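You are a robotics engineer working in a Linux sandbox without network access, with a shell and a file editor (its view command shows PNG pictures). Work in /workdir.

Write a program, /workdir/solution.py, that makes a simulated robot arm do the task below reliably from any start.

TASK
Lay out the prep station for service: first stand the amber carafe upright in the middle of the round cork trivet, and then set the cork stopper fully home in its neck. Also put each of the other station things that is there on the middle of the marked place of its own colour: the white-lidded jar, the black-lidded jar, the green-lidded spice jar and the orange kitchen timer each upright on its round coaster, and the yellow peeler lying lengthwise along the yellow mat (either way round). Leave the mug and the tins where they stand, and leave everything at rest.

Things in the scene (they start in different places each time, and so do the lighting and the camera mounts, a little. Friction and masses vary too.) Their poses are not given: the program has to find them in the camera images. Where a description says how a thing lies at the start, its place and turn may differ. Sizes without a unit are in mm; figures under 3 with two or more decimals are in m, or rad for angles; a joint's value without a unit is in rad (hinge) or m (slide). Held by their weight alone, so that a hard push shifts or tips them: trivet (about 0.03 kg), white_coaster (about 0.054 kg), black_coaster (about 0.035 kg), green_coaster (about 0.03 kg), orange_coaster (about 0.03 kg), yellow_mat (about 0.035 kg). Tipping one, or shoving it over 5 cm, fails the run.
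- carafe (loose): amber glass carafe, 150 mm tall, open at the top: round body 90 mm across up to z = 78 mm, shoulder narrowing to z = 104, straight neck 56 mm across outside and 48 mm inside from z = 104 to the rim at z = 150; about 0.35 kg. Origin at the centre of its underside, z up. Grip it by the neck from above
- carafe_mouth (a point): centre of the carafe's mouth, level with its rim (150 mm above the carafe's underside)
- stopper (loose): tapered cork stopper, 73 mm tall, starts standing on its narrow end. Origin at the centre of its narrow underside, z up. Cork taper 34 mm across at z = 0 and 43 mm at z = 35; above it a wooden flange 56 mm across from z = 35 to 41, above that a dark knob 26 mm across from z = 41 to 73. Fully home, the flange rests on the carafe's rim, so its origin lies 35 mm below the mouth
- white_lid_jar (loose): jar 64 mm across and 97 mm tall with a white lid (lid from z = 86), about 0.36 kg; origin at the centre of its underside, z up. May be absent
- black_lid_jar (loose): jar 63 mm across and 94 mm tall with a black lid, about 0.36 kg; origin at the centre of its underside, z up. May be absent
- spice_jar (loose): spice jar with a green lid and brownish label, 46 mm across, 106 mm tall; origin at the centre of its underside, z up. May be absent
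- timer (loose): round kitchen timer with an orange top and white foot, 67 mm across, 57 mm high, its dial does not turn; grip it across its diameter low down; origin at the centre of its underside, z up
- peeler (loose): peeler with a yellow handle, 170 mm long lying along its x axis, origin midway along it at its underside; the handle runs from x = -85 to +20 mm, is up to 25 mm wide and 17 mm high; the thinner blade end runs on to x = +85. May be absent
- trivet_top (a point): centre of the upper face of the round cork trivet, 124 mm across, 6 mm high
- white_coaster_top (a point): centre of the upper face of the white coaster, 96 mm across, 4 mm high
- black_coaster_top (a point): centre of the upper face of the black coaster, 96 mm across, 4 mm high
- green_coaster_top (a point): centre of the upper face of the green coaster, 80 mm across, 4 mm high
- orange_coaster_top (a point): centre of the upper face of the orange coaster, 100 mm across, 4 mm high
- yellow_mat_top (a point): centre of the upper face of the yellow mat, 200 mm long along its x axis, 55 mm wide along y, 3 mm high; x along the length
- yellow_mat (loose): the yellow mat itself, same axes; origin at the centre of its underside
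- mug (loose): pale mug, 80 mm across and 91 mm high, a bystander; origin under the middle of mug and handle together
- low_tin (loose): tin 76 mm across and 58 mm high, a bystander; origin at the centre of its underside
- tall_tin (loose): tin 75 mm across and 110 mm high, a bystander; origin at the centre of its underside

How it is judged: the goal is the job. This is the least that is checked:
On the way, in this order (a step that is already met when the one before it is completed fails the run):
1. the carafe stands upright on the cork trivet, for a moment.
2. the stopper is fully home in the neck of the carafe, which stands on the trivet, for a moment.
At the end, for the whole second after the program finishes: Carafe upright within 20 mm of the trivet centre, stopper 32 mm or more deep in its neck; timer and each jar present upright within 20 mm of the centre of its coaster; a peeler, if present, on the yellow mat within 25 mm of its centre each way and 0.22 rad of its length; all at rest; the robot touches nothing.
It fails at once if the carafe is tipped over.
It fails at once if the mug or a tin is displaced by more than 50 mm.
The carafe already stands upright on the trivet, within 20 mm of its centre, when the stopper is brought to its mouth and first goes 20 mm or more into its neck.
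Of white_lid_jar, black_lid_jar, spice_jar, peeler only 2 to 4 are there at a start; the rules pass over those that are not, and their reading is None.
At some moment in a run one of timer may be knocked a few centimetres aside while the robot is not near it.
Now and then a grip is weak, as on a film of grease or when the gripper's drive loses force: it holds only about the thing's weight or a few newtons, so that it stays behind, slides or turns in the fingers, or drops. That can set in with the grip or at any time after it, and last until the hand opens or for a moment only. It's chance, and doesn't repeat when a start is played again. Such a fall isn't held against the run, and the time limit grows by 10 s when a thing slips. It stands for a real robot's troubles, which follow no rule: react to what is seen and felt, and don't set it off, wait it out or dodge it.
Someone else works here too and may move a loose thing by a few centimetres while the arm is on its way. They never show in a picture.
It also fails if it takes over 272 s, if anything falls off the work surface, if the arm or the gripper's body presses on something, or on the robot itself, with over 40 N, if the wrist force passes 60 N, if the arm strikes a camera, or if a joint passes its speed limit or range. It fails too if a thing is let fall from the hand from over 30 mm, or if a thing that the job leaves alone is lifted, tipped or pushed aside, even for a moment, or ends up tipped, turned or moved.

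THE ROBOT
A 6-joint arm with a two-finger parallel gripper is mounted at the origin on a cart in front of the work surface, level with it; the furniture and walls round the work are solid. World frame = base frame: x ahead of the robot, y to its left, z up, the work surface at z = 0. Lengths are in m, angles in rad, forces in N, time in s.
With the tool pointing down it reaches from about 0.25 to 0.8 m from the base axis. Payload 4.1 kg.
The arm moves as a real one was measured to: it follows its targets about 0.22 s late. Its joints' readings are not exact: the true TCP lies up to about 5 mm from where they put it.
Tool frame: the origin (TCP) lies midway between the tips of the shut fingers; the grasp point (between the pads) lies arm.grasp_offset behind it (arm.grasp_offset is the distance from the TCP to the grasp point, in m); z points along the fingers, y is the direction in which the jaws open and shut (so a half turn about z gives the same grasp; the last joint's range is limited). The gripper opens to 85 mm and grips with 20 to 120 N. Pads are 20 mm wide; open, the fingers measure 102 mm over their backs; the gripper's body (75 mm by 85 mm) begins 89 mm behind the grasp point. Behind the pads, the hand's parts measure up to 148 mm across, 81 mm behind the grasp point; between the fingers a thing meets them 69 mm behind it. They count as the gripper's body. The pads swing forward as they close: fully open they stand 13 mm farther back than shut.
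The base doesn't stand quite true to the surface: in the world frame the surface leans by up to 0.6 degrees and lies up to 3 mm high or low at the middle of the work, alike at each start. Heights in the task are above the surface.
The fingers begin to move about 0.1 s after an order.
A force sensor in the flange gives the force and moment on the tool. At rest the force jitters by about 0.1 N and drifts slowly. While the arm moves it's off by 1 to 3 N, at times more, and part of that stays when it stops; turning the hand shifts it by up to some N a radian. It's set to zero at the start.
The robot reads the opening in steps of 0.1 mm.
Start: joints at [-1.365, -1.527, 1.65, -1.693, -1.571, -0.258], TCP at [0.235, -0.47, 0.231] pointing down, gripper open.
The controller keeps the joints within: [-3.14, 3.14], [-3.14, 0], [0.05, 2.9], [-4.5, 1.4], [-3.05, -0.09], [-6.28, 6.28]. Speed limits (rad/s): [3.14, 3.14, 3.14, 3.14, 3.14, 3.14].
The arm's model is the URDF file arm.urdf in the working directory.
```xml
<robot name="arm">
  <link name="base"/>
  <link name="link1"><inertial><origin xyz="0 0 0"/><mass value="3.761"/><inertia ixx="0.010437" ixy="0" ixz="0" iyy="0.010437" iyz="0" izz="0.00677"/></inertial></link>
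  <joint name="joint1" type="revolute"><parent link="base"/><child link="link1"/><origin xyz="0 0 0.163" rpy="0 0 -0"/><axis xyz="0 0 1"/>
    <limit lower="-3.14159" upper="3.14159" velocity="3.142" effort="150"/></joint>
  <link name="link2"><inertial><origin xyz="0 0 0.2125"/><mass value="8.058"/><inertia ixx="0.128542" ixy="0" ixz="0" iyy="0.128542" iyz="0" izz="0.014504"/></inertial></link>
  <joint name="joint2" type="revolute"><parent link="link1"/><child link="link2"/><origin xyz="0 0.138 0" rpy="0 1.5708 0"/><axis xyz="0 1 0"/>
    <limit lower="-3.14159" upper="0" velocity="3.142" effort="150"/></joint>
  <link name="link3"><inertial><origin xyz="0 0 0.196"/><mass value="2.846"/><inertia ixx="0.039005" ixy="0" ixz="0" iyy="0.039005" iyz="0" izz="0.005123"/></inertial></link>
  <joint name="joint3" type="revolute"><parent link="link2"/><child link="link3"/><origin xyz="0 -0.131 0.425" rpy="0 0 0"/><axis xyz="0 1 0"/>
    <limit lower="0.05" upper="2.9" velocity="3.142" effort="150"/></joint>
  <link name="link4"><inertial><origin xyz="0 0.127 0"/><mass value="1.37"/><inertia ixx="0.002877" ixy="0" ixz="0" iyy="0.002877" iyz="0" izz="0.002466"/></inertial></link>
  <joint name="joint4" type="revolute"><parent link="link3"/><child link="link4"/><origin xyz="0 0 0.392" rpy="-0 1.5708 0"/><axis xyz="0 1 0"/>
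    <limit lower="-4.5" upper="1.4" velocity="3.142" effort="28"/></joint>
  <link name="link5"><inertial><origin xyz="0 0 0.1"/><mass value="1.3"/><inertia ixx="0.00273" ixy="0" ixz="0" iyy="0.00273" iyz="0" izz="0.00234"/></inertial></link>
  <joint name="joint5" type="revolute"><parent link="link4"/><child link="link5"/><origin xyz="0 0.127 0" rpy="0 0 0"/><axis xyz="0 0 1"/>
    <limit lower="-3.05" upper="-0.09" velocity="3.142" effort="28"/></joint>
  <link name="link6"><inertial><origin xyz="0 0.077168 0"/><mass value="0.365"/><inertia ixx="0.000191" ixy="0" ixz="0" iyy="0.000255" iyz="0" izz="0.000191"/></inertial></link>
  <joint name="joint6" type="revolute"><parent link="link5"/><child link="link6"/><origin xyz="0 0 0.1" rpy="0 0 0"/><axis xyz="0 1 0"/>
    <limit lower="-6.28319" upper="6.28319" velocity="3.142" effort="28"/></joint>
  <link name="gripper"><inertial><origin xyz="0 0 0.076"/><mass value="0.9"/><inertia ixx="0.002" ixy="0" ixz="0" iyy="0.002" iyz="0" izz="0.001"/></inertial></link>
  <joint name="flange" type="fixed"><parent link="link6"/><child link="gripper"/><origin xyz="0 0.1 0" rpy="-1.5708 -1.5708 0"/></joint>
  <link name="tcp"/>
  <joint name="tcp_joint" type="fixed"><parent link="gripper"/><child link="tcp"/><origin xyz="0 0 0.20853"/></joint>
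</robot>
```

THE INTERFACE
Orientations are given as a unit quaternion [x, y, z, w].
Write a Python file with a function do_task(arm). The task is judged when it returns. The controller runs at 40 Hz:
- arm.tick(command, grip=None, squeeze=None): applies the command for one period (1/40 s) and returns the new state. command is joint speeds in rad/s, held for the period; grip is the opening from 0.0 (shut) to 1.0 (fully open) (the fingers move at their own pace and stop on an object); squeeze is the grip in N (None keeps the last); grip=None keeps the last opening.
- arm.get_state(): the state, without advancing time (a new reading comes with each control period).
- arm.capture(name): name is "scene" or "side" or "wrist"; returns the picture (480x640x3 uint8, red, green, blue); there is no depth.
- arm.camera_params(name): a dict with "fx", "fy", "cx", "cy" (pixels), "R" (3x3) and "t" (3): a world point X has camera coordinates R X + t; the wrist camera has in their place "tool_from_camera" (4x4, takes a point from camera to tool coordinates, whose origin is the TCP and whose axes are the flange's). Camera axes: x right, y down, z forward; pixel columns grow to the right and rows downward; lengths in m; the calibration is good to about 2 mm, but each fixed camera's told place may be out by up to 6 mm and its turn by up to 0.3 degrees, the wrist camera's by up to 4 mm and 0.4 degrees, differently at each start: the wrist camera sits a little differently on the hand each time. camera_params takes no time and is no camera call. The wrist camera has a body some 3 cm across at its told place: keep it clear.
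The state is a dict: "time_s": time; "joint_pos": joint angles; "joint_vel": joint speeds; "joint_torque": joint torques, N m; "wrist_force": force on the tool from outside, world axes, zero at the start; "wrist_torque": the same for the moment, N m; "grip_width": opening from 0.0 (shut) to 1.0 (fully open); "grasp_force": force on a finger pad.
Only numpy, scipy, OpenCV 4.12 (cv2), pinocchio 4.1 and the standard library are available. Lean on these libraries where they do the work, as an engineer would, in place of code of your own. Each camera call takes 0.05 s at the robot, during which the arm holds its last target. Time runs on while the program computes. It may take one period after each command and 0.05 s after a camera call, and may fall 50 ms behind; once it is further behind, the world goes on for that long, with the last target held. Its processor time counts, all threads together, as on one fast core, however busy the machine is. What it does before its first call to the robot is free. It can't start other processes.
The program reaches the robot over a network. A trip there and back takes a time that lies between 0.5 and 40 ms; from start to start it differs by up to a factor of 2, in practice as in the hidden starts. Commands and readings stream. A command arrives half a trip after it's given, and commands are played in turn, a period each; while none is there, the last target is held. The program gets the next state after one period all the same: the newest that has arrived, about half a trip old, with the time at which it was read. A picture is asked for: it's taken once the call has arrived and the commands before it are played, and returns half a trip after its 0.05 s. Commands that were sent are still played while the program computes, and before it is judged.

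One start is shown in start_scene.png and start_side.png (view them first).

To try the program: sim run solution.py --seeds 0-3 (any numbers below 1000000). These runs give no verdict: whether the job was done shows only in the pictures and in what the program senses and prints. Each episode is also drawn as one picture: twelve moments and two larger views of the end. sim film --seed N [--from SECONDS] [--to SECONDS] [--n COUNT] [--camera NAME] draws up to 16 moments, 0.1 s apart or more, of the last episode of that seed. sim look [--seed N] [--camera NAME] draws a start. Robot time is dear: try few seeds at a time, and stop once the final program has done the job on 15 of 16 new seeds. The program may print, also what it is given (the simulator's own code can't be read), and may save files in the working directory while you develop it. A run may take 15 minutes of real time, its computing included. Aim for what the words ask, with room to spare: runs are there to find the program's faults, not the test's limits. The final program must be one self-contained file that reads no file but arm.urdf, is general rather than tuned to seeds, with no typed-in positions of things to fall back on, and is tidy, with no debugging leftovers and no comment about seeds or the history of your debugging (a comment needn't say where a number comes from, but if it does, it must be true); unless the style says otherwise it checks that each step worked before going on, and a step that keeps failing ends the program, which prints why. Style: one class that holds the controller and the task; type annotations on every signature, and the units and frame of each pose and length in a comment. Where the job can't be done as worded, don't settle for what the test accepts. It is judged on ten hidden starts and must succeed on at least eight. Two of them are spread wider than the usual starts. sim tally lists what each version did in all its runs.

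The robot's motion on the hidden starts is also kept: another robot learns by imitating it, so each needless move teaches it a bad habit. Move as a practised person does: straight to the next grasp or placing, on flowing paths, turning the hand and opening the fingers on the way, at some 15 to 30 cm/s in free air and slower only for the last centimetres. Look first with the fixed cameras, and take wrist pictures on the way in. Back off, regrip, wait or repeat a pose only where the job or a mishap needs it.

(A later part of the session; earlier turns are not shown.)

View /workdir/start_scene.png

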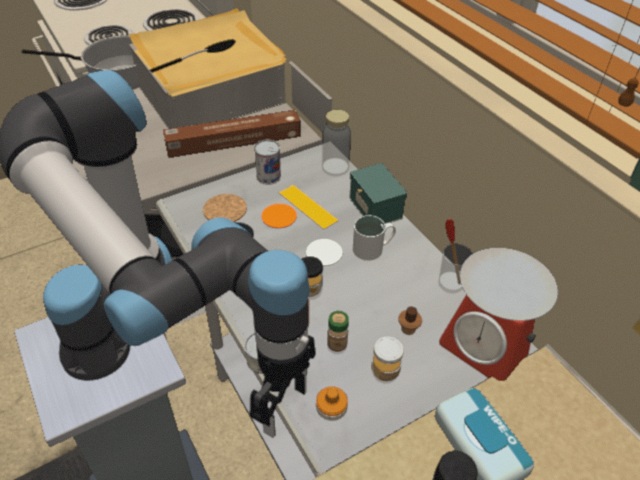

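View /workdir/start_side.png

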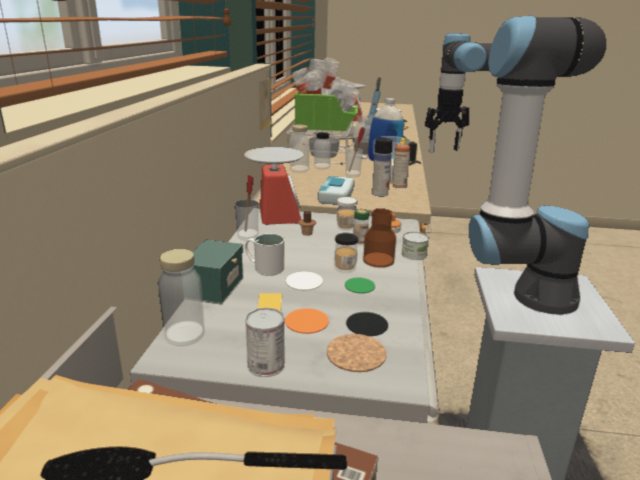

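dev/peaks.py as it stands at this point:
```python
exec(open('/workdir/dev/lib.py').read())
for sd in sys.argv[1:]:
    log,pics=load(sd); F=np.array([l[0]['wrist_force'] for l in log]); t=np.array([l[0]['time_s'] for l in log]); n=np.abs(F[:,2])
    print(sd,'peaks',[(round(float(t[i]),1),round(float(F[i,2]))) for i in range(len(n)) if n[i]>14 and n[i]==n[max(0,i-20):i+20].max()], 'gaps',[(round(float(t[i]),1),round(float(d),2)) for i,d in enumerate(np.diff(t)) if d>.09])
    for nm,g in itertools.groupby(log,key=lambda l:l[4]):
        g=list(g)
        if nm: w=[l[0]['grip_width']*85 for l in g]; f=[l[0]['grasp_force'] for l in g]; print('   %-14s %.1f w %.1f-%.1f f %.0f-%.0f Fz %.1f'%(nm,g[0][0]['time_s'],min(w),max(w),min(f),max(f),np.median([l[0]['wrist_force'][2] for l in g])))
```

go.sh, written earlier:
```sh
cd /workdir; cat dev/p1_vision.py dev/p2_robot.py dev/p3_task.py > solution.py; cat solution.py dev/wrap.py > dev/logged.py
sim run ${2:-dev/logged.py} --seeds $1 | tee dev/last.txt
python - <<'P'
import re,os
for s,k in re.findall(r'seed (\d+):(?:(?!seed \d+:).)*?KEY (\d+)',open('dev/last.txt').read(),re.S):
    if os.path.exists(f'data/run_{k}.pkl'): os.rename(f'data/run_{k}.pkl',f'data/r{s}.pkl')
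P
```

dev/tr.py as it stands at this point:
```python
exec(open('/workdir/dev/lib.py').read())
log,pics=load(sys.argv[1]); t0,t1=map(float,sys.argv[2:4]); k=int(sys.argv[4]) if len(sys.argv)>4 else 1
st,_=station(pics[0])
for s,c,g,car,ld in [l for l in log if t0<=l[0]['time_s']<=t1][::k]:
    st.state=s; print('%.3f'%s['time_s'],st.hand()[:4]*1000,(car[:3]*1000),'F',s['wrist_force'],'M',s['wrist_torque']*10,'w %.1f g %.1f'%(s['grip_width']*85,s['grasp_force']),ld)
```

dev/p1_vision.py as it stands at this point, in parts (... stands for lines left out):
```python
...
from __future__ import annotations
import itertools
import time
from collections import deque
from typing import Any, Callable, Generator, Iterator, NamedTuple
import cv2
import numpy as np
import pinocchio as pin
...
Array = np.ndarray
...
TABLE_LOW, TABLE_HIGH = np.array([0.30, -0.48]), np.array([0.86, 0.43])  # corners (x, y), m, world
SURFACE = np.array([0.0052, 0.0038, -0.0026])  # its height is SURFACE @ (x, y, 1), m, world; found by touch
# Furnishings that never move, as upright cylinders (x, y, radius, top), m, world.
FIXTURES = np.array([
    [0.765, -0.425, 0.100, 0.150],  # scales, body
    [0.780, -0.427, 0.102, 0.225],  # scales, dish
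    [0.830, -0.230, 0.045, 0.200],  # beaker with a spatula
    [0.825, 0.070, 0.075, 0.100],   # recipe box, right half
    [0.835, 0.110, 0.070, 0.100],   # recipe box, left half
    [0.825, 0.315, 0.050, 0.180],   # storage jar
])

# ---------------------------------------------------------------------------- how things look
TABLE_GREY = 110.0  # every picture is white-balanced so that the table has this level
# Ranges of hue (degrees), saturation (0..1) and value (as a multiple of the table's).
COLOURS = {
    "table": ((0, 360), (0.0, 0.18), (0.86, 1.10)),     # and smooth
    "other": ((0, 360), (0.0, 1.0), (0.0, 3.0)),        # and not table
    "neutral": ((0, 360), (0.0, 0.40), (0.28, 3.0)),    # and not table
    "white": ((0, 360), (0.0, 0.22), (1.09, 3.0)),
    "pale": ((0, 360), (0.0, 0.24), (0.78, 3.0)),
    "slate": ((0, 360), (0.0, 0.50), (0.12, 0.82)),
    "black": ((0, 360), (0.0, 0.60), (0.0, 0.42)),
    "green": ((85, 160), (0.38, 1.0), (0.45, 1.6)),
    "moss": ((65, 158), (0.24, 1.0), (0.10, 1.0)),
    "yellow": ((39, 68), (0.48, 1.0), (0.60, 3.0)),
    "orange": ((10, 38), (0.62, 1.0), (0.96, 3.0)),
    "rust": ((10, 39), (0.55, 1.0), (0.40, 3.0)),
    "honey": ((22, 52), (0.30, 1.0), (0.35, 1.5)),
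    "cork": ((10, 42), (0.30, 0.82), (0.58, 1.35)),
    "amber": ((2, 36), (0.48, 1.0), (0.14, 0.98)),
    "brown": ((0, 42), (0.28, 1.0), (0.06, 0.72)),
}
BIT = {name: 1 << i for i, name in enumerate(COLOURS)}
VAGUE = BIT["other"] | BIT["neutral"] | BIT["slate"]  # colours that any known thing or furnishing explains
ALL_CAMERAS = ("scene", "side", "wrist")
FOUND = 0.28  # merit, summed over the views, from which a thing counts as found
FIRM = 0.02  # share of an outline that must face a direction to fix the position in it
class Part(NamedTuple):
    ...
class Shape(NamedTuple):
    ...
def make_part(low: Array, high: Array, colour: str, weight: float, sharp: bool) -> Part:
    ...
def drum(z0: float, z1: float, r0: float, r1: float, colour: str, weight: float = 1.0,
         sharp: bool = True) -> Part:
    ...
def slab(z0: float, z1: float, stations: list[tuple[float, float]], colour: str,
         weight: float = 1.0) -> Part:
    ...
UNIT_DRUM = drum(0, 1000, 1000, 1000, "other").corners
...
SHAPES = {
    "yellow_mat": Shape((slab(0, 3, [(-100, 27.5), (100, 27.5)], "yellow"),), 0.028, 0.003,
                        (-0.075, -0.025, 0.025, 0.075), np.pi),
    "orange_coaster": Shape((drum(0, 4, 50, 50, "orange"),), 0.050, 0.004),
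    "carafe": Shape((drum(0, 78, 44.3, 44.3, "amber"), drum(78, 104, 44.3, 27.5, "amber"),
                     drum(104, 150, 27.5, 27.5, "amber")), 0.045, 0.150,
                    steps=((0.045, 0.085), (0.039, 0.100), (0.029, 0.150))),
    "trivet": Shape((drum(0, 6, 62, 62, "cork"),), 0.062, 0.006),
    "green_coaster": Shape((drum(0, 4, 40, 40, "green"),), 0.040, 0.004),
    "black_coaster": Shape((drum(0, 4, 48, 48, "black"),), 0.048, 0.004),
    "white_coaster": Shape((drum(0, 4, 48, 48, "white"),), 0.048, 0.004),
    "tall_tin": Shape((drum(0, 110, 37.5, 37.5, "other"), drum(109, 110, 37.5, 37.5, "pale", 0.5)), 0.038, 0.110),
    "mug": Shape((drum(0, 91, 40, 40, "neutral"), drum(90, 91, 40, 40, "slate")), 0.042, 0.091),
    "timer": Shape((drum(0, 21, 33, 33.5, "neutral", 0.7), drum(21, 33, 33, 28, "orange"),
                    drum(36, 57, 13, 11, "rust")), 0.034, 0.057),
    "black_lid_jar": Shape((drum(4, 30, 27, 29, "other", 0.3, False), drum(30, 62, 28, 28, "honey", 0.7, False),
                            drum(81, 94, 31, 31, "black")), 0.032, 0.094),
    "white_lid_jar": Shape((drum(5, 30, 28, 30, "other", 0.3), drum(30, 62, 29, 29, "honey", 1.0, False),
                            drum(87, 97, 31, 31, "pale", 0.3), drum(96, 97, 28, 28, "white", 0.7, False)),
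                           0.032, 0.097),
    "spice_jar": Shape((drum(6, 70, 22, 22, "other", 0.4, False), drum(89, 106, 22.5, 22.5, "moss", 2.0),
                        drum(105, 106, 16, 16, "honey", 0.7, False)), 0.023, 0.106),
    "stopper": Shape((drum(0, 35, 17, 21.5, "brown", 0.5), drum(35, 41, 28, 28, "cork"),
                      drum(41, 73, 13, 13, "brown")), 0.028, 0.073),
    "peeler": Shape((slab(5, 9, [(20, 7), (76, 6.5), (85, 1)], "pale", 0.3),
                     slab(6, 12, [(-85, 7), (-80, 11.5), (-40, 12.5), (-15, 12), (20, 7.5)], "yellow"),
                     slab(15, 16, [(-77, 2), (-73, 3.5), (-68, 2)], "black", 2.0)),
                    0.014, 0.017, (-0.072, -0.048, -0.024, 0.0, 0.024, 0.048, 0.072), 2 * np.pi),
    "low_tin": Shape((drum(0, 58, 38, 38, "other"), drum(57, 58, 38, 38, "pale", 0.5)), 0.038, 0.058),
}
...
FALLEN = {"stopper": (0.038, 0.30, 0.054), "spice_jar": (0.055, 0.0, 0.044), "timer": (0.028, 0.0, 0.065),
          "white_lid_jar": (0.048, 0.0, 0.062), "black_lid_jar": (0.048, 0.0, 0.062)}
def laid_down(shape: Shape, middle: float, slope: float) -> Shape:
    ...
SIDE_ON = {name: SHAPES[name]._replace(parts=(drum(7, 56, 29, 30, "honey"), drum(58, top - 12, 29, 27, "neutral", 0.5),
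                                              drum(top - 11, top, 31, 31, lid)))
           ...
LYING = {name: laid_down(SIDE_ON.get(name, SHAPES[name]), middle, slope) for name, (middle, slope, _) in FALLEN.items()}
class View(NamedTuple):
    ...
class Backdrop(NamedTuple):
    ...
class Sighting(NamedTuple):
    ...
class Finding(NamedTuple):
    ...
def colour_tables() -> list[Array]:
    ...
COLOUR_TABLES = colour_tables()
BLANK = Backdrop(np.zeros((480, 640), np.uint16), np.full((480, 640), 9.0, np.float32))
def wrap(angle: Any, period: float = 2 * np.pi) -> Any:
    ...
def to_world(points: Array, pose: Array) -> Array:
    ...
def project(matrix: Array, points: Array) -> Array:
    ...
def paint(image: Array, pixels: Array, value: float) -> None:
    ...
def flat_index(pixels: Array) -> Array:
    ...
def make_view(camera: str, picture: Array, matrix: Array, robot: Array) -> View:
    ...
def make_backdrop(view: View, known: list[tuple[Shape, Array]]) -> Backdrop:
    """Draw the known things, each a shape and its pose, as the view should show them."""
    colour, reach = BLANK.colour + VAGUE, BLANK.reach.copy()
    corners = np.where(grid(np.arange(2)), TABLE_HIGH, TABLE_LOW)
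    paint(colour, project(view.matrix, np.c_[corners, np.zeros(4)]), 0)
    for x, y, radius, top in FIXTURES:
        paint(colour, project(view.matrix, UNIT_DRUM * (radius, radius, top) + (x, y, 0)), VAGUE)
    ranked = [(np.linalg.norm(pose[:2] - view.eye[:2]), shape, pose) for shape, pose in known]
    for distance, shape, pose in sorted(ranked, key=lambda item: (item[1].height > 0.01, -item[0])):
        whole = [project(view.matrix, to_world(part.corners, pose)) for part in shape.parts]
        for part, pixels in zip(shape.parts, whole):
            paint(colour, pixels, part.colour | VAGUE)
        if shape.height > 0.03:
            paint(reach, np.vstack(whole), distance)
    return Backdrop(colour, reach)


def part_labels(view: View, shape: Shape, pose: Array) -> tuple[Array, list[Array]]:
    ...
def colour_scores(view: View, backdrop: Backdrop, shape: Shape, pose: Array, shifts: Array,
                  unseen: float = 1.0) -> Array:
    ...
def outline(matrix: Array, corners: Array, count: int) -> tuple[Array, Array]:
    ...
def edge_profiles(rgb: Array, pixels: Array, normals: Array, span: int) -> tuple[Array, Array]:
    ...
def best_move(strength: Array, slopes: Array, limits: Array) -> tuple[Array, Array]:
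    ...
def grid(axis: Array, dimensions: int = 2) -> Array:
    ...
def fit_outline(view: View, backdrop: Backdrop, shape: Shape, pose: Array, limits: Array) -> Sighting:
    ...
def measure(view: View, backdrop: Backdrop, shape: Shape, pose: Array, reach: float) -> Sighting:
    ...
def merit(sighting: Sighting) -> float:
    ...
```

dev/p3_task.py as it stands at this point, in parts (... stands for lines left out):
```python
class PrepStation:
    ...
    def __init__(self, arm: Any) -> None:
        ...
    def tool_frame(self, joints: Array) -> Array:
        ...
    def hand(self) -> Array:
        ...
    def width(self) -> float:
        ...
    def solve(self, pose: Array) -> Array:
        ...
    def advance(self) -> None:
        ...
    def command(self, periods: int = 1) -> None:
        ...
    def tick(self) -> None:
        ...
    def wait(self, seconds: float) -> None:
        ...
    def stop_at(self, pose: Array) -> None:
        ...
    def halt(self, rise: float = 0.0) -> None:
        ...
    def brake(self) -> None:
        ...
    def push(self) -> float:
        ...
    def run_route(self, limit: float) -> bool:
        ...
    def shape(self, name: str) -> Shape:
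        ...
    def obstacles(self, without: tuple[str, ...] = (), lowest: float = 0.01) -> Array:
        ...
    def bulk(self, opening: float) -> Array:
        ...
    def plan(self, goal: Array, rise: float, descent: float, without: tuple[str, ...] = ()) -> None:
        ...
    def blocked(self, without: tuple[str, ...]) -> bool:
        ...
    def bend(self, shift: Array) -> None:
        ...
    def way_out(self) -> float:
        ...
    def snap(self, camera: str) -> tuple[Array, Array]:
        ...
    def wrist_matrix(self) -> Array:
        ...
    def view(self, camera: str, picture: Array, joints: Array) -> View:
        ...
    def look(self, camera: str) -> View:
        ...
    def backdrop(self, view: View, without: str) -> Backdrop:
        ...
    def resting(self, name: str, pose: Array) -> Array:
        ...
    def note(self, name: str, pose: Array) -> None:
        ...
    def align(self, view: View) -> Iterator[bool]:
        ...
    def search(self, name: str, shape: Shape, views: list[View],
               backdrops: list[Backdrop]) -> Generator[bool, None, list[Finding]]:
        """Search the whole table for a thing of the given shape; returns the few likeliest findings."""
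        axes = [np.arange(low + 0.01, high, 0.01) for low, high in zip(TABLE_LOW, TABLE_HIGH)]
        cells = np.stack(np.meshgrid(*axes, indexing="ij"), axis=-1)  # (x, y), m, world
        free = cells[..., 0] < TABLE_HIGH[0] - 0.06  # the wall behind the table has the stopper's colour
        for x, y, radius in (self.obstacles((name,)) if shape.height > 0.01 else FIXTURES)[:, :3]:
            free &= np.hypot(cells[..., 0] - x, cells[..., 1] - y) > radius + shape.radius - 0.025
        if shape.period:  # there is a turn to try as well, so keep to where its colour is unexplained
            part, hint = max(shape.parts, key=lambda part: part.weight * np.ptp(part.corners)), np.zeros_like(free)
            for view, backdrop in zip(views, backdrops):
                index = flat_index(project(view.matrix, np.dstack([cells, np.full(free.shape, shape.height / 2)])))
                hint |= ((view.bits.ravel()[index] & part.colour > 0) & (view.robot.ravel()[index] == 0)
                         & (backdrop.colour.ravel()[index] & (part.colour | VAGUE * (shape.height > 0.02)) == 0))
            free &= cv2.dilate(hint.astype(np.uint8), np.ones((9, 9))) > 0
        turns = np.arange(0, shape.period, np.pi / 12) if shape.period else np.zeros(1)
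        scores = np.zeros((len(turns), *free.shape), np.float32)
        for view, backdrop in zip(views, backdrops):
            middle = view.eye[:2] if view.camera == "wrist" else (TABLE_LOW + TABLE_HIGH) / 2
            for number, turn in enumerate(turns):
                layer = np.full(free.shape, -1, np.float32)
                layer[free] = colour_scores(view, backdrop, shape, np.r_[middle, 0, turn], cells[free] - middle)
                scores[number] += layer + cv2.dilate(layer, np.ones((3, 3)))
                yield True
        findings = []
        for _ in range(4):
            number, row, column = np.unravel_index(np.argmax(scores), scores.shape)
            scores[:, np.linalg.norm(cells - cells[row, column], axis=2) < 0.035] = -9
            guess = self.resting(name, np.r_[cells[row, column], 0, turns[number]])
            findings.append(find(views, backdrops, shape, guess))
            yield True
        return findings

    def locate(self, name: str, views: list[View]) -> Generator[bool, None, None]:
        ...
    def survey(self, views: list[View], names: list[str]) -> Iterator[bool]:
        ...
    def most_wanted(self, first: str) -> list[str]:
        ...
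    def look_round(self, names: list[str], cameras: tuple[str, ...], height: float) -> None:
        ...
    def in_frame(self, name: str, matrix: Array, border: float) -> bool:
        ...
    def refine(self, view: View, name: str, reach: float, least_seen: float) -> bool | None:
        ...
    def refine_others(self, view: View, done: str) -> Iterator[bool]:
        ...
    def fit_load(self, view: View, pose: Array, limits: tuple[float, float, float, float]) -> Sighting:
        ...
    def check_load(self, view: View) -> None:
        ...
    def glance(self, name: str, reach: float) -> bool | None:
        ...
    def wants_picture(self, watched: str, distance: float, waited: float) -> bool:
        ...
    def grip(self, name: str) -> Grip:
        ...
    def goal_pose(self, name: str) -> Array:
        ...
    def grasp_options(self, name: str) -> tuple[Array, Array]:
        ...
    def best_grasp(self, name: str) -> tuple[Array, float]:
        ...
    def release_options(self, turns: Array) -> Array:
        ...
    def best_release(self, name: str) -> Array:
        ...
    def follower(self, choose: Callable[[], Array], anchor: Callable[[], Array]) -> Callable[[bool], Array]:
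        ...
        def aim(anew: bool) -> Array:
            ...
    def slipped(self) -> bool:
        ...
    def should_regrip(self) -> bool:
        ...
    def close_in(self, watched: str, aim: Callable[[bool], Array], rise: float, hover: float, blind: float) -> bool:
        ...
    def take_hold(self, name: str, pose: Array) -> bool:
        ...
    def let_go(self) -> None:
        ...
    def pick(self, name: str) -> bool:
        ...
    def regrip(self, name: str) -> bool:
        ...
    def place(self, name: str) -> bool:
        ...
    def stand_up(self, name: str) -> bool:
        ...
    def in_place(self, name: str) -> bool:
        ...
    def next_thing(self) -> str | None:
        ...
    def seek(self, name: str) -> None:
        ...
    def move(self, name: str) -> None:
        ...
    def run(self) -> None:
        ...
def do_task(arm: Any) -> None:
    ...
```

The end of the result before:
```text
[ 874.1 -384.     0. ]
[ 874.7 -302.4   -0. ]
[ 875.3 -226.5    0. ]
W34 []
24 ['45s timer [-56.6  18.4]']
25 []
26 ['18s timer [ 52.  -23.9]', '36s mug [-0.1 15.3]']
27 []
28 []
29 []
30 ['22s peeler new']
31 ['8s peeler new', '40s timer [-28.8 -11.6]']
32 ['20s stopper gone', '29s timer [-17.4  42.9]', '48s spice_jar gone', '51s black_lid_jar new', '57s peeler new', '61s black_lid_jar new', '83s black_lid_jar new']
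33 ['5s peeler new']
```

```bash
cd /workdir && cat > dev/g.py <<'P'
exec(open('/workdir/dev/lib.py').read())
log,pics=load(32); ims=[]
for i,p in enumerate(pics[3:-1],3):
    if p['cam']=='scene' and pics[i+1]['cam']=='side' and p['a']['time_s']>50:
        st,v=station(p); v2=station(pics[i+1])[1]; n='black_lid_jar'; vs=[v,v2]
        g=st.search(n,SHAPES[n],vs,[st.backdrop(x,n) for x in vs])
        try:
            while 1: next(g)
        except StopIteration as e: b=max(e.value,key=lambda f:f.merit)
        print('%.1f'%p['a']['time_s'],b.pose*1000,round(b.merit,2),n in p['poses'])
        if b.merit>FOUND: ims+=[draw(x,{n:b.pose}) for x in vs]
sheet(ims,n=2)
P
python dev/g.py
```

View /workdir/pics/w.png

```text
51.1 [798.7 -14.3   1.4   0. ] 0.39 False
57.4 [762.3 162.4   2.    0. ] 0.17 False
60.8 [797.5 -15.6   1.4   0. ] 0.34 False
65.0 [802.9  -9.6   1.4   0. ] 0.32 True
68.8 [794.9 -17.7   1.4   0. ] 0.35 True
72.0 [787.9 181.5   2.2   0. ] 0.2 False
76.1 [ 330.  -260.    -1.9    0. ] 0.0 False
79.5 [382.3 166.9   3.9   0. ] 0.08 False
81.1 [410.  240.    6.4   0. ] 0.0 False
83.1 [799.4 -14.9   1.4   0. ] 0.15 False
83.6 [782.5 -12.3   1.4   0. ] 0.04 False
```

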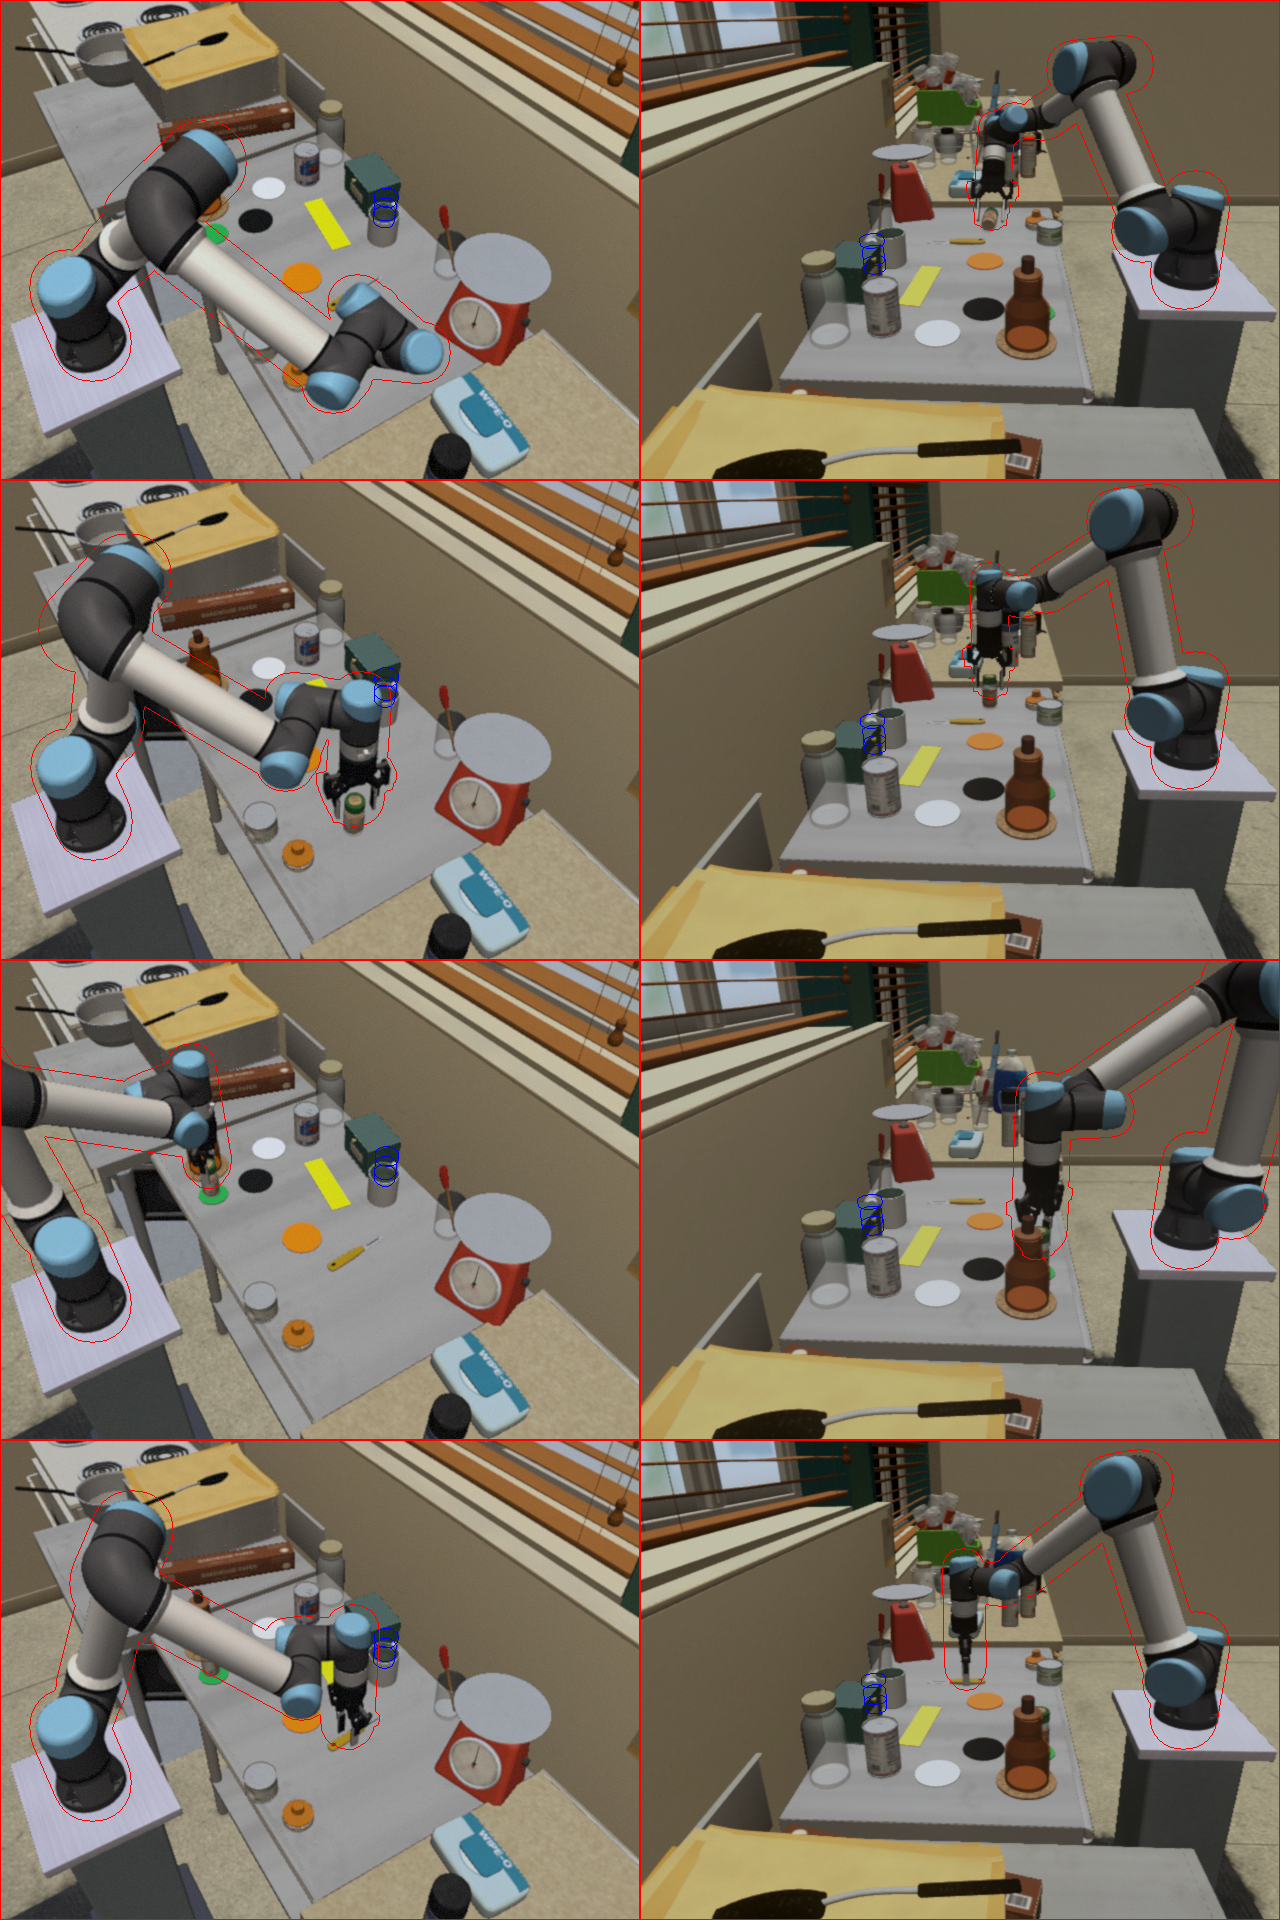

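```bash
cd /workdir && python - <<'P'
p='/workdir/dev/p1_vision.py'; s=open(p).read()
def rep(a,b):
    global s
    assert s.count(a)==1,a
    s=s.replace(a,b)
rep('''    [0.825, 0.315, 0.050, 0.180],   # storage jar
])
''','''    [0.825, 0.315, 0.050, 0.180],   # storage jar
])
FIXTURE_COLOURS = ("other", "other", "other", "black", "black", "other")
''')
rep('''    for x, y, radius, top in FIXTURES:
        paint(colour, project(view.matrix, UNIT_DRUM * (radius, radius, top) + (x, y, 0)), VAGUE)
''','''    for (x, y, radius, top), name in zip(FIXTURES, FIXTURE_COLOURS):
        paint(colour, project(view.matrix, UNIT_DRUM * (radius, radius, top) + (x, y, 0)), BIT[name] | VAGUE)
''')
open(p,'w').write(s)
P
cat > dev/g2.py <<'P'
exec(open('/workdir/dev/lib.py').read())
for sd in sys.argv[1:]:
    log,pics=load(sd); real={x[4] for x in log}; out={}
    for i,p in enumerate(pics[1:-1],1):
        if p['cam']=='scene' and pics[i+1]['cam']=='side' and i>3:
            st,v=station(p); vs=[v,station(pics[i+1])[1]]
            for n in OPTIONAL:
                if n==st.load: continue
                if n not in real: st.poses.pop(n,None)
                g=st.search(n,SHAPES[n],vs,[st.backdrop(x,n) for x in vs])
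                try:
                    while 1: next(g)
                except StopIteration as e: b=max(e.value,key=lambda f:f.merit)
                out.setdefault(n,[]).append((round(b.merit,2),np.round(b.pose[:2]*1000).tolist()))
    print(sd,*['%s REAL %s'%(n[:5],[m for m,_ in o[:3]]) if n in real else '%s ghost %s'%(n[:5],max(o)) for n,o in out.items()],sep=' | ',flush=True)
P
ls data | grep '^r' | tr '\n' ' '; nproc; (python dev/g2.py 32 24 25 26 27 & python dev/g2.py 28 29 30 31 33 & python dev/g2.py 2 3 4 5 6 7 8 & python dev/g2.py 9 11 12 13 14 15 16 & wait) 2>&1 | sed 's/np.float64//g'
```

```text
r0.pkl r1.pkl r10.pkl r17.pkl r2.pkl r24.pkl r25.pkl r26.pkl r27.pkl r28.pkl r29.pkl r3.pkl r30.pkl r31.pkl r32.pkl r33.pkl r34.pkl r4.pkl r5.pkl rL31.pkl rL32.pkl rL33.pkl rS33.pkl rW34.pkl 4
Traceback (most recent call last):
  File "/workdir/dev/g2.py", line 3, in <module>
    log,pics=load(sd); real={x[4] for x in log}; out={}
             ~~~~^^^^
  File "<string>", line 13, in load
FileNotFoundError: [Errno 2] No such file or directory: 'data/r9.pkl'
2 | peele ghost ((0.2), [599.0, 152.0]) | spice REAL [(1.83), (1.88), (1.31)] | white REAL [(1.39), (1.46), (0.81)] | black REAL [(1.24), (1.61), 0.0]
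Traceback (most recent call last):
  File "/workdir/dev/g2.py", line 3, in <module>
    log,pics=load(sd); real={x[4] for x in log}; out={}
                             ~^^^
IndexError: tuple index out of range
28 | peele REAL [(0.66), (0.61), (0.41)] | spice ghost ((0.2), [539.0, 232.0]) | white ghost ((0.08), [486.0, 293.0]) | black REAL [(0.82), (2.0), (0.99)]
32 | peele REAL [(0.0), (-0.07), (-0.04)] | spice REAL [(1.41), (1.88), (1.91)] | white ghost ((0.21), [586.0, -477.0]) | black ghost ((0.18), [762.0, -48.0])
29 | peele REAL [(0.57), (0.01), (0.04)] | spice REAL [(1.49), (1.76), (1.74)] | white REAL [(0.76), (1.45), (1.48)] | black REAL [(1.54), (1.12), (0.91)]
24 | peele REAL [(-0.03), (-0.08), (0.09)] | spice REAL [(0.79), (1.35), (0.93)] | white REAL [(1.68), (0.76), (1.62)] | black REAL [(1.07), (1.04), (1.3)]
30 | peele REAL [(0.07), (-0.11), (-0.04)] | spice REAL [(0.85), (1.56), (0.89)] | white REAL [(0.65), (1.51), (1.06)] | black REAL [(1.37), (1.87), (1.58)]
25 | peele REAL [(0.09), (0.01), (0.07)] | spice REAL [(0.89), (1.01), (1.89)] | white REAL [(1.47), (0.82), (1.39)] | black REAL [(0.91), (1.93), (1.92)]
26 | peele REAL [(0.01), (0.01), (-0.14)] | spice ghost (0.0, [660.0, -30.0]) | white REAL [(1.63), (1.03), (1.45)] | black REAL [(1.13), (1.11), (2.0)]
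31 | peele REAL [(-0.1), (0.05), (0.56)] | spice REAL [(1.78), (0.89), (1.7)] | white REAL [(1.61), (0.75), (1.56)] | black REAL [(0.76), (2.06), (1.1)]
27 | peele REAL [(-0.05), (-0.02), (-0.03)] | spice ghost ((0.17), [430.0, 333.0]) | white REAL [(1.21), (1.49), (0.71)] | black REAL [(1.94), (1.97), (1.97)]
33 | peele REAL [(0.01), (0.03), (-0.06)] | spice REAL [(1.0), (1.55), (1.55)] | white REAL [(1.51), (1.0), (0.74)] | black REAL [(1.08), (1.82), (0.78)]
```

```bash
cd /workdir && python - <<'P'
p='/workdir/dev/p3_task.py'; s=open(p).read()
a='''            part, hint = max(shape.parts, key=lambda part: part.weight * np.ptp(part.corners)), np.zeros_like(free)
'''
assert a in s
s=s.replace(a,'''            part = max(shape.parts, key=lambda part: part.weight * np.ptp(part.corners[:, 0]))
            hint = np.zeros_like(free)
''')
open(p,'w').write(s)
P
(python dev/g2.py 32 24 25  & python dev/g2.py 28 29 30  & python dev/g2.py 26 27 2 & python dev/g2.py 31 33 W34 & wait) 2>&1 | sed 's/np.float64//g'; cat dev/st2.py
```

```text
28 | peele REAL [(1.16), (0.89), (0.55)] | spice ghost ((0.2), [539.0, 232.0]) | white ghost ((0.08), [486.0, 293.0]) | black REAL [(0.82), (2.0), (0.99)]
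26 | peele REAL [(0.57), (0.65), (0.58)] | spice ghost (0.0, [660.0, -30.0]) | white REAL [(1.63), (1.03), (1.45)] | black REAL [(1.13), (1.11), (2.0)]
31 | peele REAL [(0.74), (0.6), (0.95)] | spice REAL [(1.78), (0.89), (1.7)] | white REAL [(1.61), (0.75), (1.56)] | black REAL [(0.76), (2.06), (1.1)]
32 | peele REAL [(0.57), (1.1), (1.12)] | spice REAL [(1.41), (1.88), (1.91)] | white ghost ((0.21), [586.0, -477.0]) | black ghost ((0.18), [762.0, -48.0])
29 | peele REAL [(0.66), (0.62), (0.18)] | spice REAL [(1.49), (1.76), (1.74)] | white REAL [(0.76), (1.45), (1.48)] | black REAL [(1.54), (1.12), (0.91)]
27 | peele REAL [(0.75), (0.48), (-0.07)] | spice ghost ((0.17), [430.0, 333.0]) | white REAL [(1.21), (1.49), (0.71)] | black REAL [(1.94), (1.97), (1.97)]
2 | peele ghost ((0.14), [621.0, 231.0]) | spice REAL [(1.83), (1.88), (1.31)] | white REAL [(1.39), (1.46), (0.81)] | black REAL [(1.24), (1.61), 0.0]
24 | peele REAL [(0.66), (0.94), (0.45)] | spice REAL [(0.79), (1.35), (0.93)] | white REAL [(1.68), (0.76), (1.62)] | black REAL [(1.07), (1.04), (1.3)]
33 | peele REAL [(1.14), (1.09), (1.08)] | spice REAL [(1.0), (1.55), (1.55)] | white REAL [(1.51), (1.0), (0.74)] | black REAL [(1.08), (1.82), (0.78)]
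W34 | peele ghost ((0.07), [620.0, 256.0]) | spice ghost ((1.81), [630.0, -165.0]) | white REAL [(0.86), (0.91), (0.94)] | black ghost ((0.27), [639.0, -173.0])
30 | peele REAL [(0.52), (0.57), (0.3)] | spice REAL [(0.85), (1.56), (0.89)] | white REAL [(0.65), (1.51), (1.06)] | black REAL [(1.37), (1.87), (1.58)]
25 | peele REAL [(0.36), (0.78), (0.83)] | spice REAL [(0.89), (1.01), (1.89)] | white REAL [(1.47), (0.82), (1.39)] | black REAL [(0.91), (1.93), (1.92)]
exec(open('/workdir/dev/lib.py').read())
class A:
    def __init__(s,d): s.d=d
    def get_state(s): return s.d['state']
    def camera_params(s,n): return s.d[n][1]
ims=[]
print('  ',' '.join('%7s'%n[:7] for n in SHAPES))
for sd in eval(sys.argv[1]):
    d=pickle.load(open(f'data/s{sd}.pkl','rb')); st=PrepStation(A(d)); ev={}
    b=st.believe; st.believe=lambda n,p,e:(ev.__setitem__(n,e if p is not None else None),b(n,p,e))
    vs=[st.view(c,d[c][0],d['state']['joint_pos']) for c in('scene','side')]; t=time.process_time(); mx=0; l=t
    for _ in st.survey(vs,list(SHAPES)): n=time.process_time(); mx=max(mx,n-l); l=n
    print('%2d'%sd,' '.join('%7s'%('-' if ev[n] is None else '%.2f'%ev[n]) for n in SHAPES),'%.2f %.3f'%(l-t,mx))
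    im=draw(vs[0],st.poses)[110:480,150:540]; im2=draw(vs[1],st.poses,f=1.5)[260:630,280:690]
    for I,v,o,f in((im,vs[0],(150,110),1),(im2,vs[1],(280,260),1.5)):
      for n,p in st.poses.items():
        if SHAPES[n].height>.01: cv2.putText(I,n[:2],tuple((project(v.matrix,p[:3])*f-o).astype(int)),0,.4,(255,0,255))
    cv2.putText(im,str(sd),(5,20),0,.7,(255,0,0),2); ims.append(np.hstack([im,im2]))
for i in range(0,len(ims),10): sheet(ims[i:i+10],f'pics/m{i//10}.png',2)
```

```bash
cd /workdir && python - <<'P'
s=open('dev/st2.py').read()
s=s.replace("    b=st.believe; st.believe=lambda n,p,e:(ev.__setitem__(n,e if p is not None else None),b(n,p,e))\n","")
s=s.replace("    print('%2d'%sd,' '.join('%7s'%('-' if ev[n] is None else '%.2f'%ev[n]) for n in SHAPES),'%.2f %.3f'%(l-t,mx))",
"    list(st.survey(vs,[n for n in SHAPES if n not in (*st.poses,*OPTIONAL)])); print('%2d'%sd,'missing',[n for n in SHAPES if n not in st.poses and n not in OPTIONAL],[n[:5] for n in OPTIONAL if n in st.poses],'%.2f %.3f'%(l-t,mx))")
open('dev/st2.py','w').write(s)
P
python dev/st2.py "range(28,48)"
```

View /workdir/pics/m1.png

```text
   yellow_ orange_  carafe  trivet green_c black_c white_c tall_ti     mug   timer black_l white_l spice_j stopper  peeler low_tin
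28 missing [] ['peele', 'black'] 0.79 0.024
29 missing [] ['peele', 'spice', 'white', 'black'] 0.84 0.024
30 missing [] ['peele', 'spice', 'white', 'black'] 0.78 0.023
31 missing [] ['peele', 'spice', 'white', 'black'] 0.81 0.024
32 missing [] ['peele', 'spice'] 0.79 0.023
33 missing [] ['peele', 'spice', 'white', 'black'] 0.84 0.023
34 missing [] ['spice', 'white'] 0.73 0.023
35 missing [] ['spice', 'black'] 0.77 0.025
36 missing [] ['peele', 'spice', 'white', 'black'] 0.78 0.020
37 missing [] ['peele', 'white'] 0.80 0.025
38 missing [] ['spice', 'black'] 0.81 0.023
39 missing [] ['peele', 'spice', 'white', 'black'] 0.83 0.023
40 missing [] ['spice', 'white', 'black'] 0.82 0.025
41 missing [] ['peele', 'spice', 'white', 'black'] 0.83 0.025
42 missing [] ['peele', 'spice', 'white', 'black'] 0.82 0.022
43 missing [] ['spice', 'white'] 0.84 0.025
44 missing [] ['white', 'black'] 0.87 0.027
45 missing [] ['peele', 'spice', 'white', 'black'] 0.89 0.028
46 missing [] ['peele', 'spice', 'white', 'black'] 0.87 0.026
47 missing [] ['peele', 'spice'] 0.86 0.027
```

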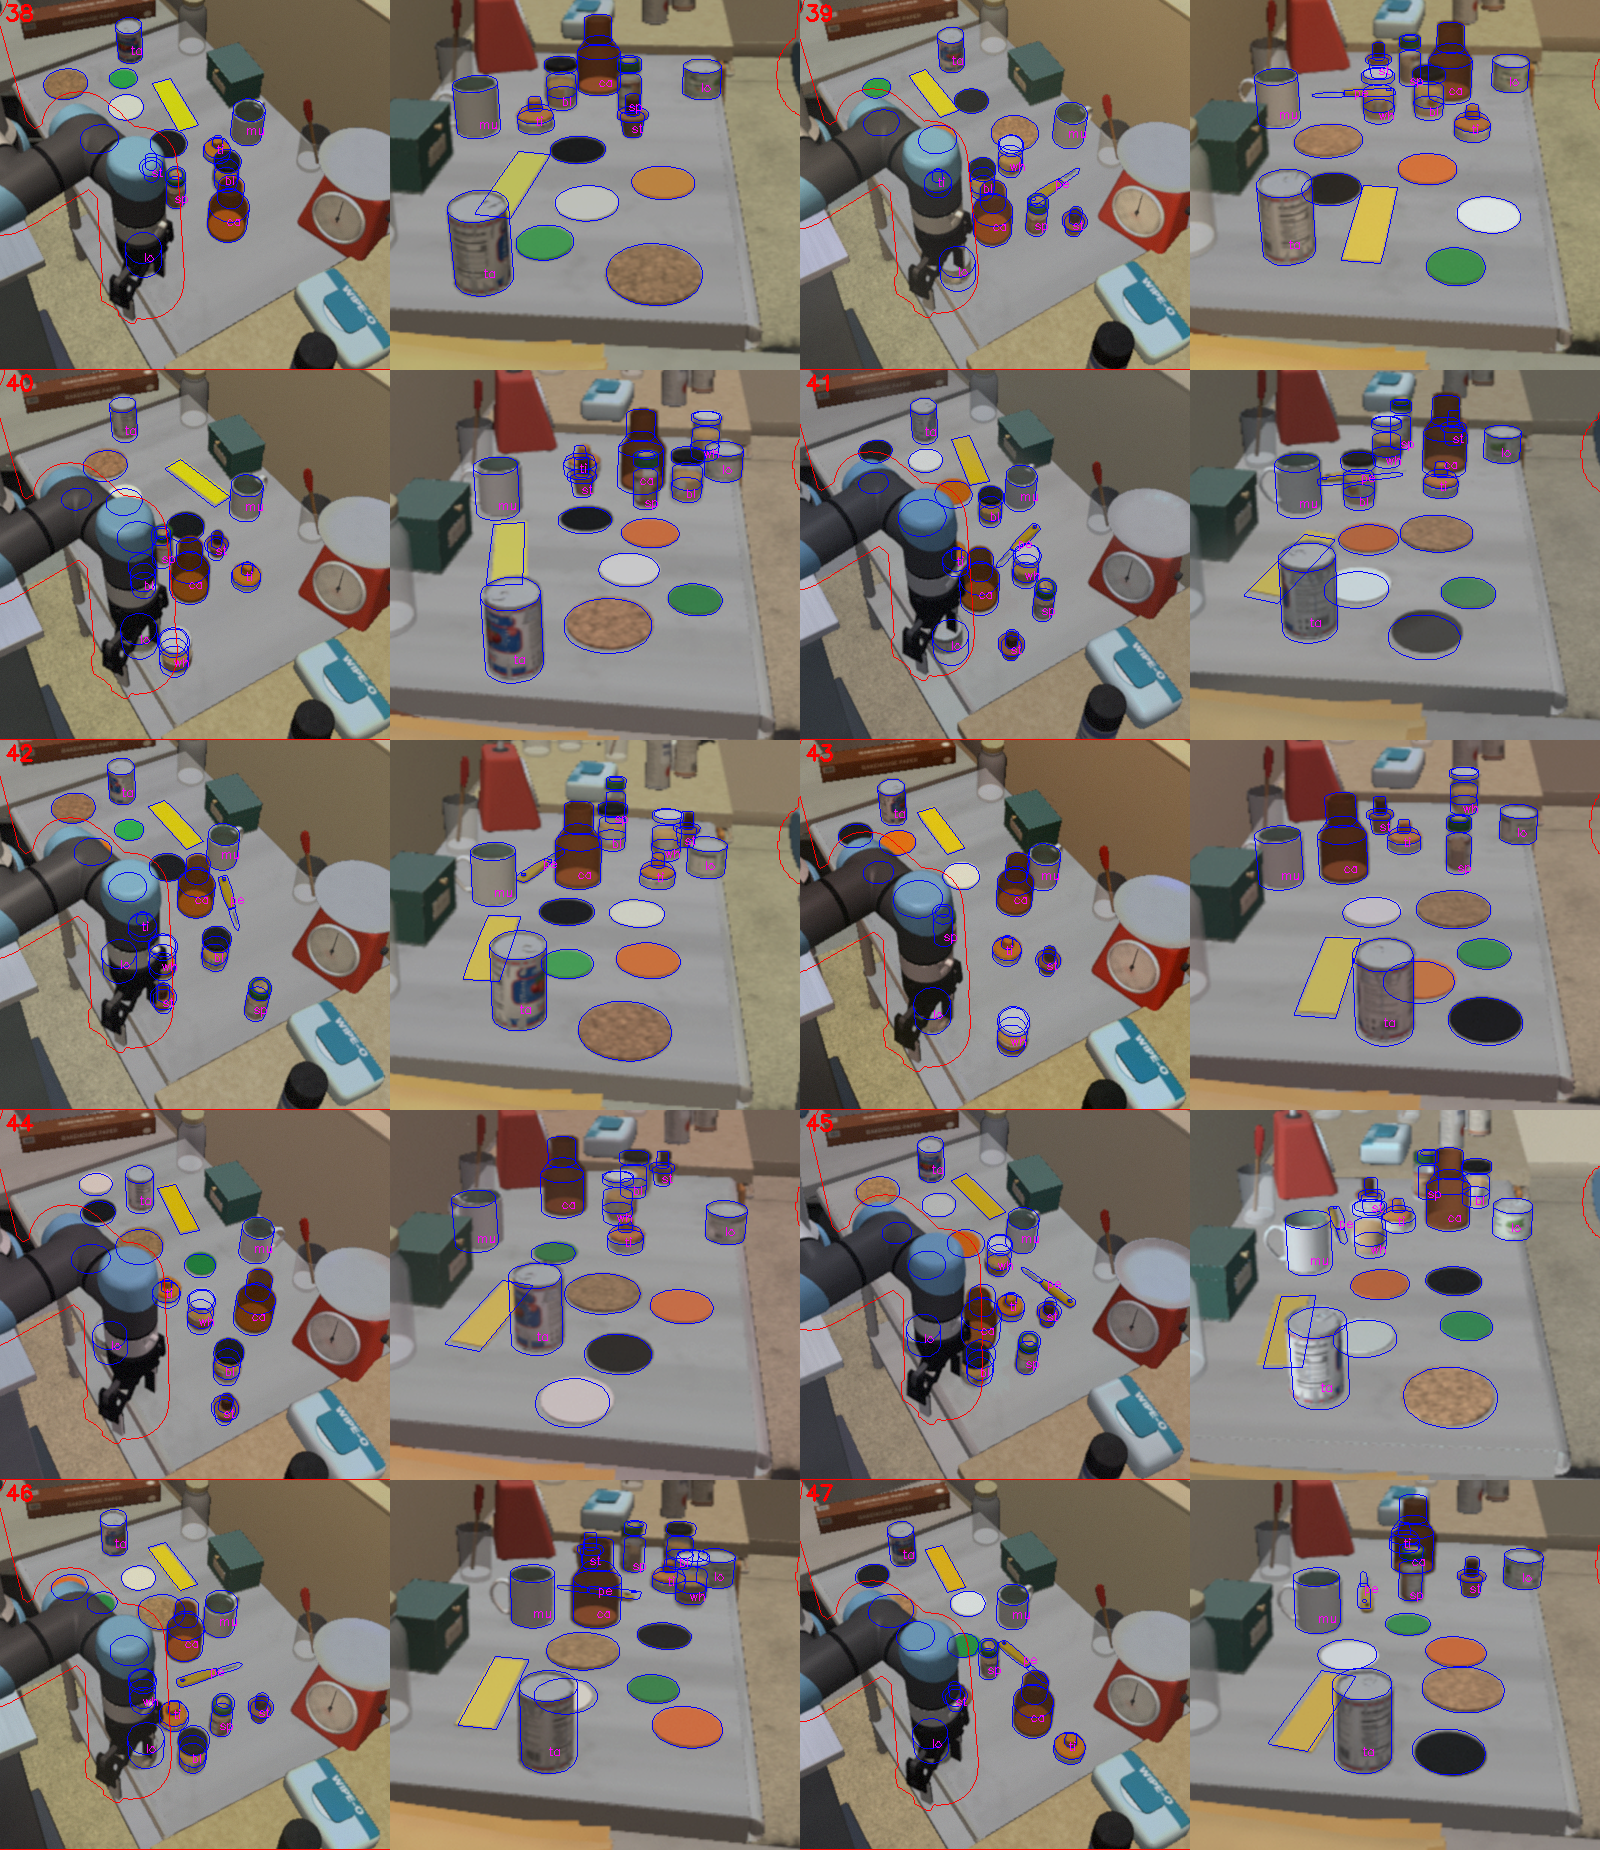

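```bash
cd /workdir && bash dev/go.sh 100-107 > /dev/null; grep -vE 'KEY|drawn|printed:' dev/last.txt | sed 's/(forces smoothed.*limit)//' | awk '/^    [0-9.]+ [a-z_]+$/{printf "%s %s;",$1,$2;next}{print}'; python dev/peaks.py 100 101 102 103 104 105 106 107 | grep peaks
```

```text
seed 100: ran (59.18 s, 0.9 s of it while the program computed)
  peaks : {'wrist_N': 11.12, 'joint_speed': 0.38}; upsets: ['timer knocked at 18.7 s']
1.1 carafe;9.2 stopper;19.8 peeler;27.3 spice_jar;33.0 black_lid_jar;39.6 white_lid_jar;47.1 timer;    57.8 Everything is in its place.
    57.8 END {'carafe': [-0.0, 0.0], 'stopper': [-0.0, -0.0], 'peeler': [-1.0, -2.0], 'spice_jar': [-0.0, 0.0], 'white_lid_jar': [0.0, -1.0], 'black_lid_jar': [-0.0, -0.0], 'timer': [0.0, -0.0]}
seed 101: ran (52.38 s, 0.89 s of it while the program computed)
  peaks : {'wrist_N': 9.57, 'joint_speed': 0.3}; upsets: ['timer knocked at 31.2 s']
1.1 carafe;7.3 stopper;    10.9 The grip on the stopper is weak: gripping it again.
15.8 white_lid_jar;22.7 peeler;31.1 black_lid_jar;39.2 timer;    51.0 Everything is in its place.
    51.0 END {'carafe': [0.0, -0.0], 'stopper': [0.0, -0.0], 'peeler': [-1.0, -0.0], 'white_lid_jar': [-1.0, -1.0], 'black_lid_jar': [-0.0, 1.0], 'timer': [1.0, -0.0]}
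seed 102: ran (43.65 s, 0.92 s of it while the program computed)
  peaks : {'wrist_N': 10.64, 'joint_speed': 0.42}; upsets: ['carafe was moved 26 mm at 2.5 s']
1.1 carafe;11.0 stopper;17.9 peeler;25.6 black_lid_jar;32.7 timer;    42.2 Everything is in its place.
    42.2 END {'carafe': [-0.0, -0.0], 'stopper': [-0.0, 1.0], 'peeler': [-0.0, -0.0], 'black_lid_jar': [0.0, 0.0], 'timer': [1.0, 0.0]}
seed 103: ran (59.68 s, 1.02 s of it while the program computed)
  peaks : {'wrist_N': 11.08, 'joint_speed': 0.39}; upsets: ['carafe was moved 18 mm at 2.0 s', 'timer knocked at 34.8 s']
1.1 carafe;8.4 stopper;17.9 spice_jar;    21.4 The grip on the spice_jar is weak: gripping it again.
24.8 black_lid_jar;30.8 white_lid_jar;38.3 peeler;46.9 timer;    58.3 Everything is in its place.
    58.3 END {'carafe': [-1.0, 1.0], 'stopper': [-1.0, 0.0], 'peeler': [-0.0, -0.0], 'spice_jar': [1.0, 0.0], 'white_lid_jar': [0.0, -0.0], 'black_lid_jar': [-0.0, 0.0], 'timer': [-1.0, 2.0]}
seed 104: ran (57.19 s, 0.9 s of it while the program computed)
  peaks : {'wrist_N': 29.58, 'joint_speed': 0.44}; upsets: ['timer knocked at 28.8 s']
1.1 carafe;    5.0 The grip on the carafe is weak: gripping it again.
11.1 stopper;18.6 black_lid_jar;26.1 white_lid_jar;    30.6 The white_lid_jar has slid 14 mm in the fingers.
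36.0 peeler;43.6 timer;    55.8 Everything is in its place.
    55.8 END {'carafe': [4.0, -3.0], 'stopper': [-1.0, 0.0], 'peeler': [-0.0, 0.0], 'white_lid_jar': [-0.0, 1.0], 'black_lid_jar': [1.0, -0.0], 'timer': [-0.0, -0.0]}
seed 105: ran (48.88 s, 0.81 s of it while the program computed)
  peaks : {'wrist_N': 9.34, 'joint_speed': 0.2}; upsets: ['carafe was moved 29 mm at 3.3 s']
1.1 carafe;8.1 stopper;17.7 peeler;    24.3 The peeler has slid 9 mm in the fingers.
27.8 white_lid_jar;36.8 timer;    47.5 Everything is in its place.
    47.5 END {'carafe': [0.0, 0.0], 'stopper': [-0.0, 0.0], 'peeler': [3.0, 1.0], 'white_lid_jar': [1.0, -0.0], 'timer': [-0.0, 0.0]}
seed 106: ran (64.63 s, 0.96 s of it while the program computed)
  peaks : {'wrist_N': 11.07, 'joint_speed': 0.51}; upsets: ['timer knocked at 50.7 s']
1.1 carafe;    4.7 The grip on the carafe is weak: gripping it again.
9.9 stopper;20.0 black_lid_jar;26.9 peeler;34.6 white_lid_jar;43.5 spice_jar;52.3 timer;    63.2 Everything is in its place.
    63.2 END {'carafe': [0.0, 1.0], 'stopper': [-1.0, 0.0], 'peeler': [-0.0, -0.0], 'spice_jar': [0.0, 1.0], 'white_lid_jar': [-0.0, 1.0], 'black_lid_jar': [1.0, -0.0], 'timer': [0.0, -0.0]}
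seed 107: ran (66.73 s, 0.98 s of it while the program computed)
  peaks : {'wrist_N': 11.92, 'joint_speed': 0.52}; upsets: ['timer knocked at 18.3 s']
1.1 carafe;9.2 stopper;22.0 peeler;30.0 spice_jar;36.0 black_lid_jar;44.1 white_lid_jar;53.6 timer;    65.3 Everything is in its place.
    65.3 END {'carafe': [0.0, 1.0], 'stopper': [-0.0, 0.0], 'peeler': [2.0, 0.0], 'spice_jar': [1.0, 0.0], 'white_lid_jar': [-0.0, -1.0], 'black_lid_jar': [0.0, 0.0], 'timer': [0.0, -0.0]}
8 run
100 peaks [] gaps [(0.3, 0.88)]
101 peaks [] gaps [(0.3, 0.92)]
102 peaks [] gaps [(0.3, 0.9)]
103 peaks [] gaps [(0.3, 0.89)]
104 peaks [(5.8, 34), (25.8, 14)] gaps [(0.3, 0.88)]
105 peaks [] gaps [(0.3, 0.83)]
106 peaks [(5.2, 24)] gaps [(0.3, 0.88)]
107 peaks [(3.9, 19)] gaps [(0.3, 0.91)]
```

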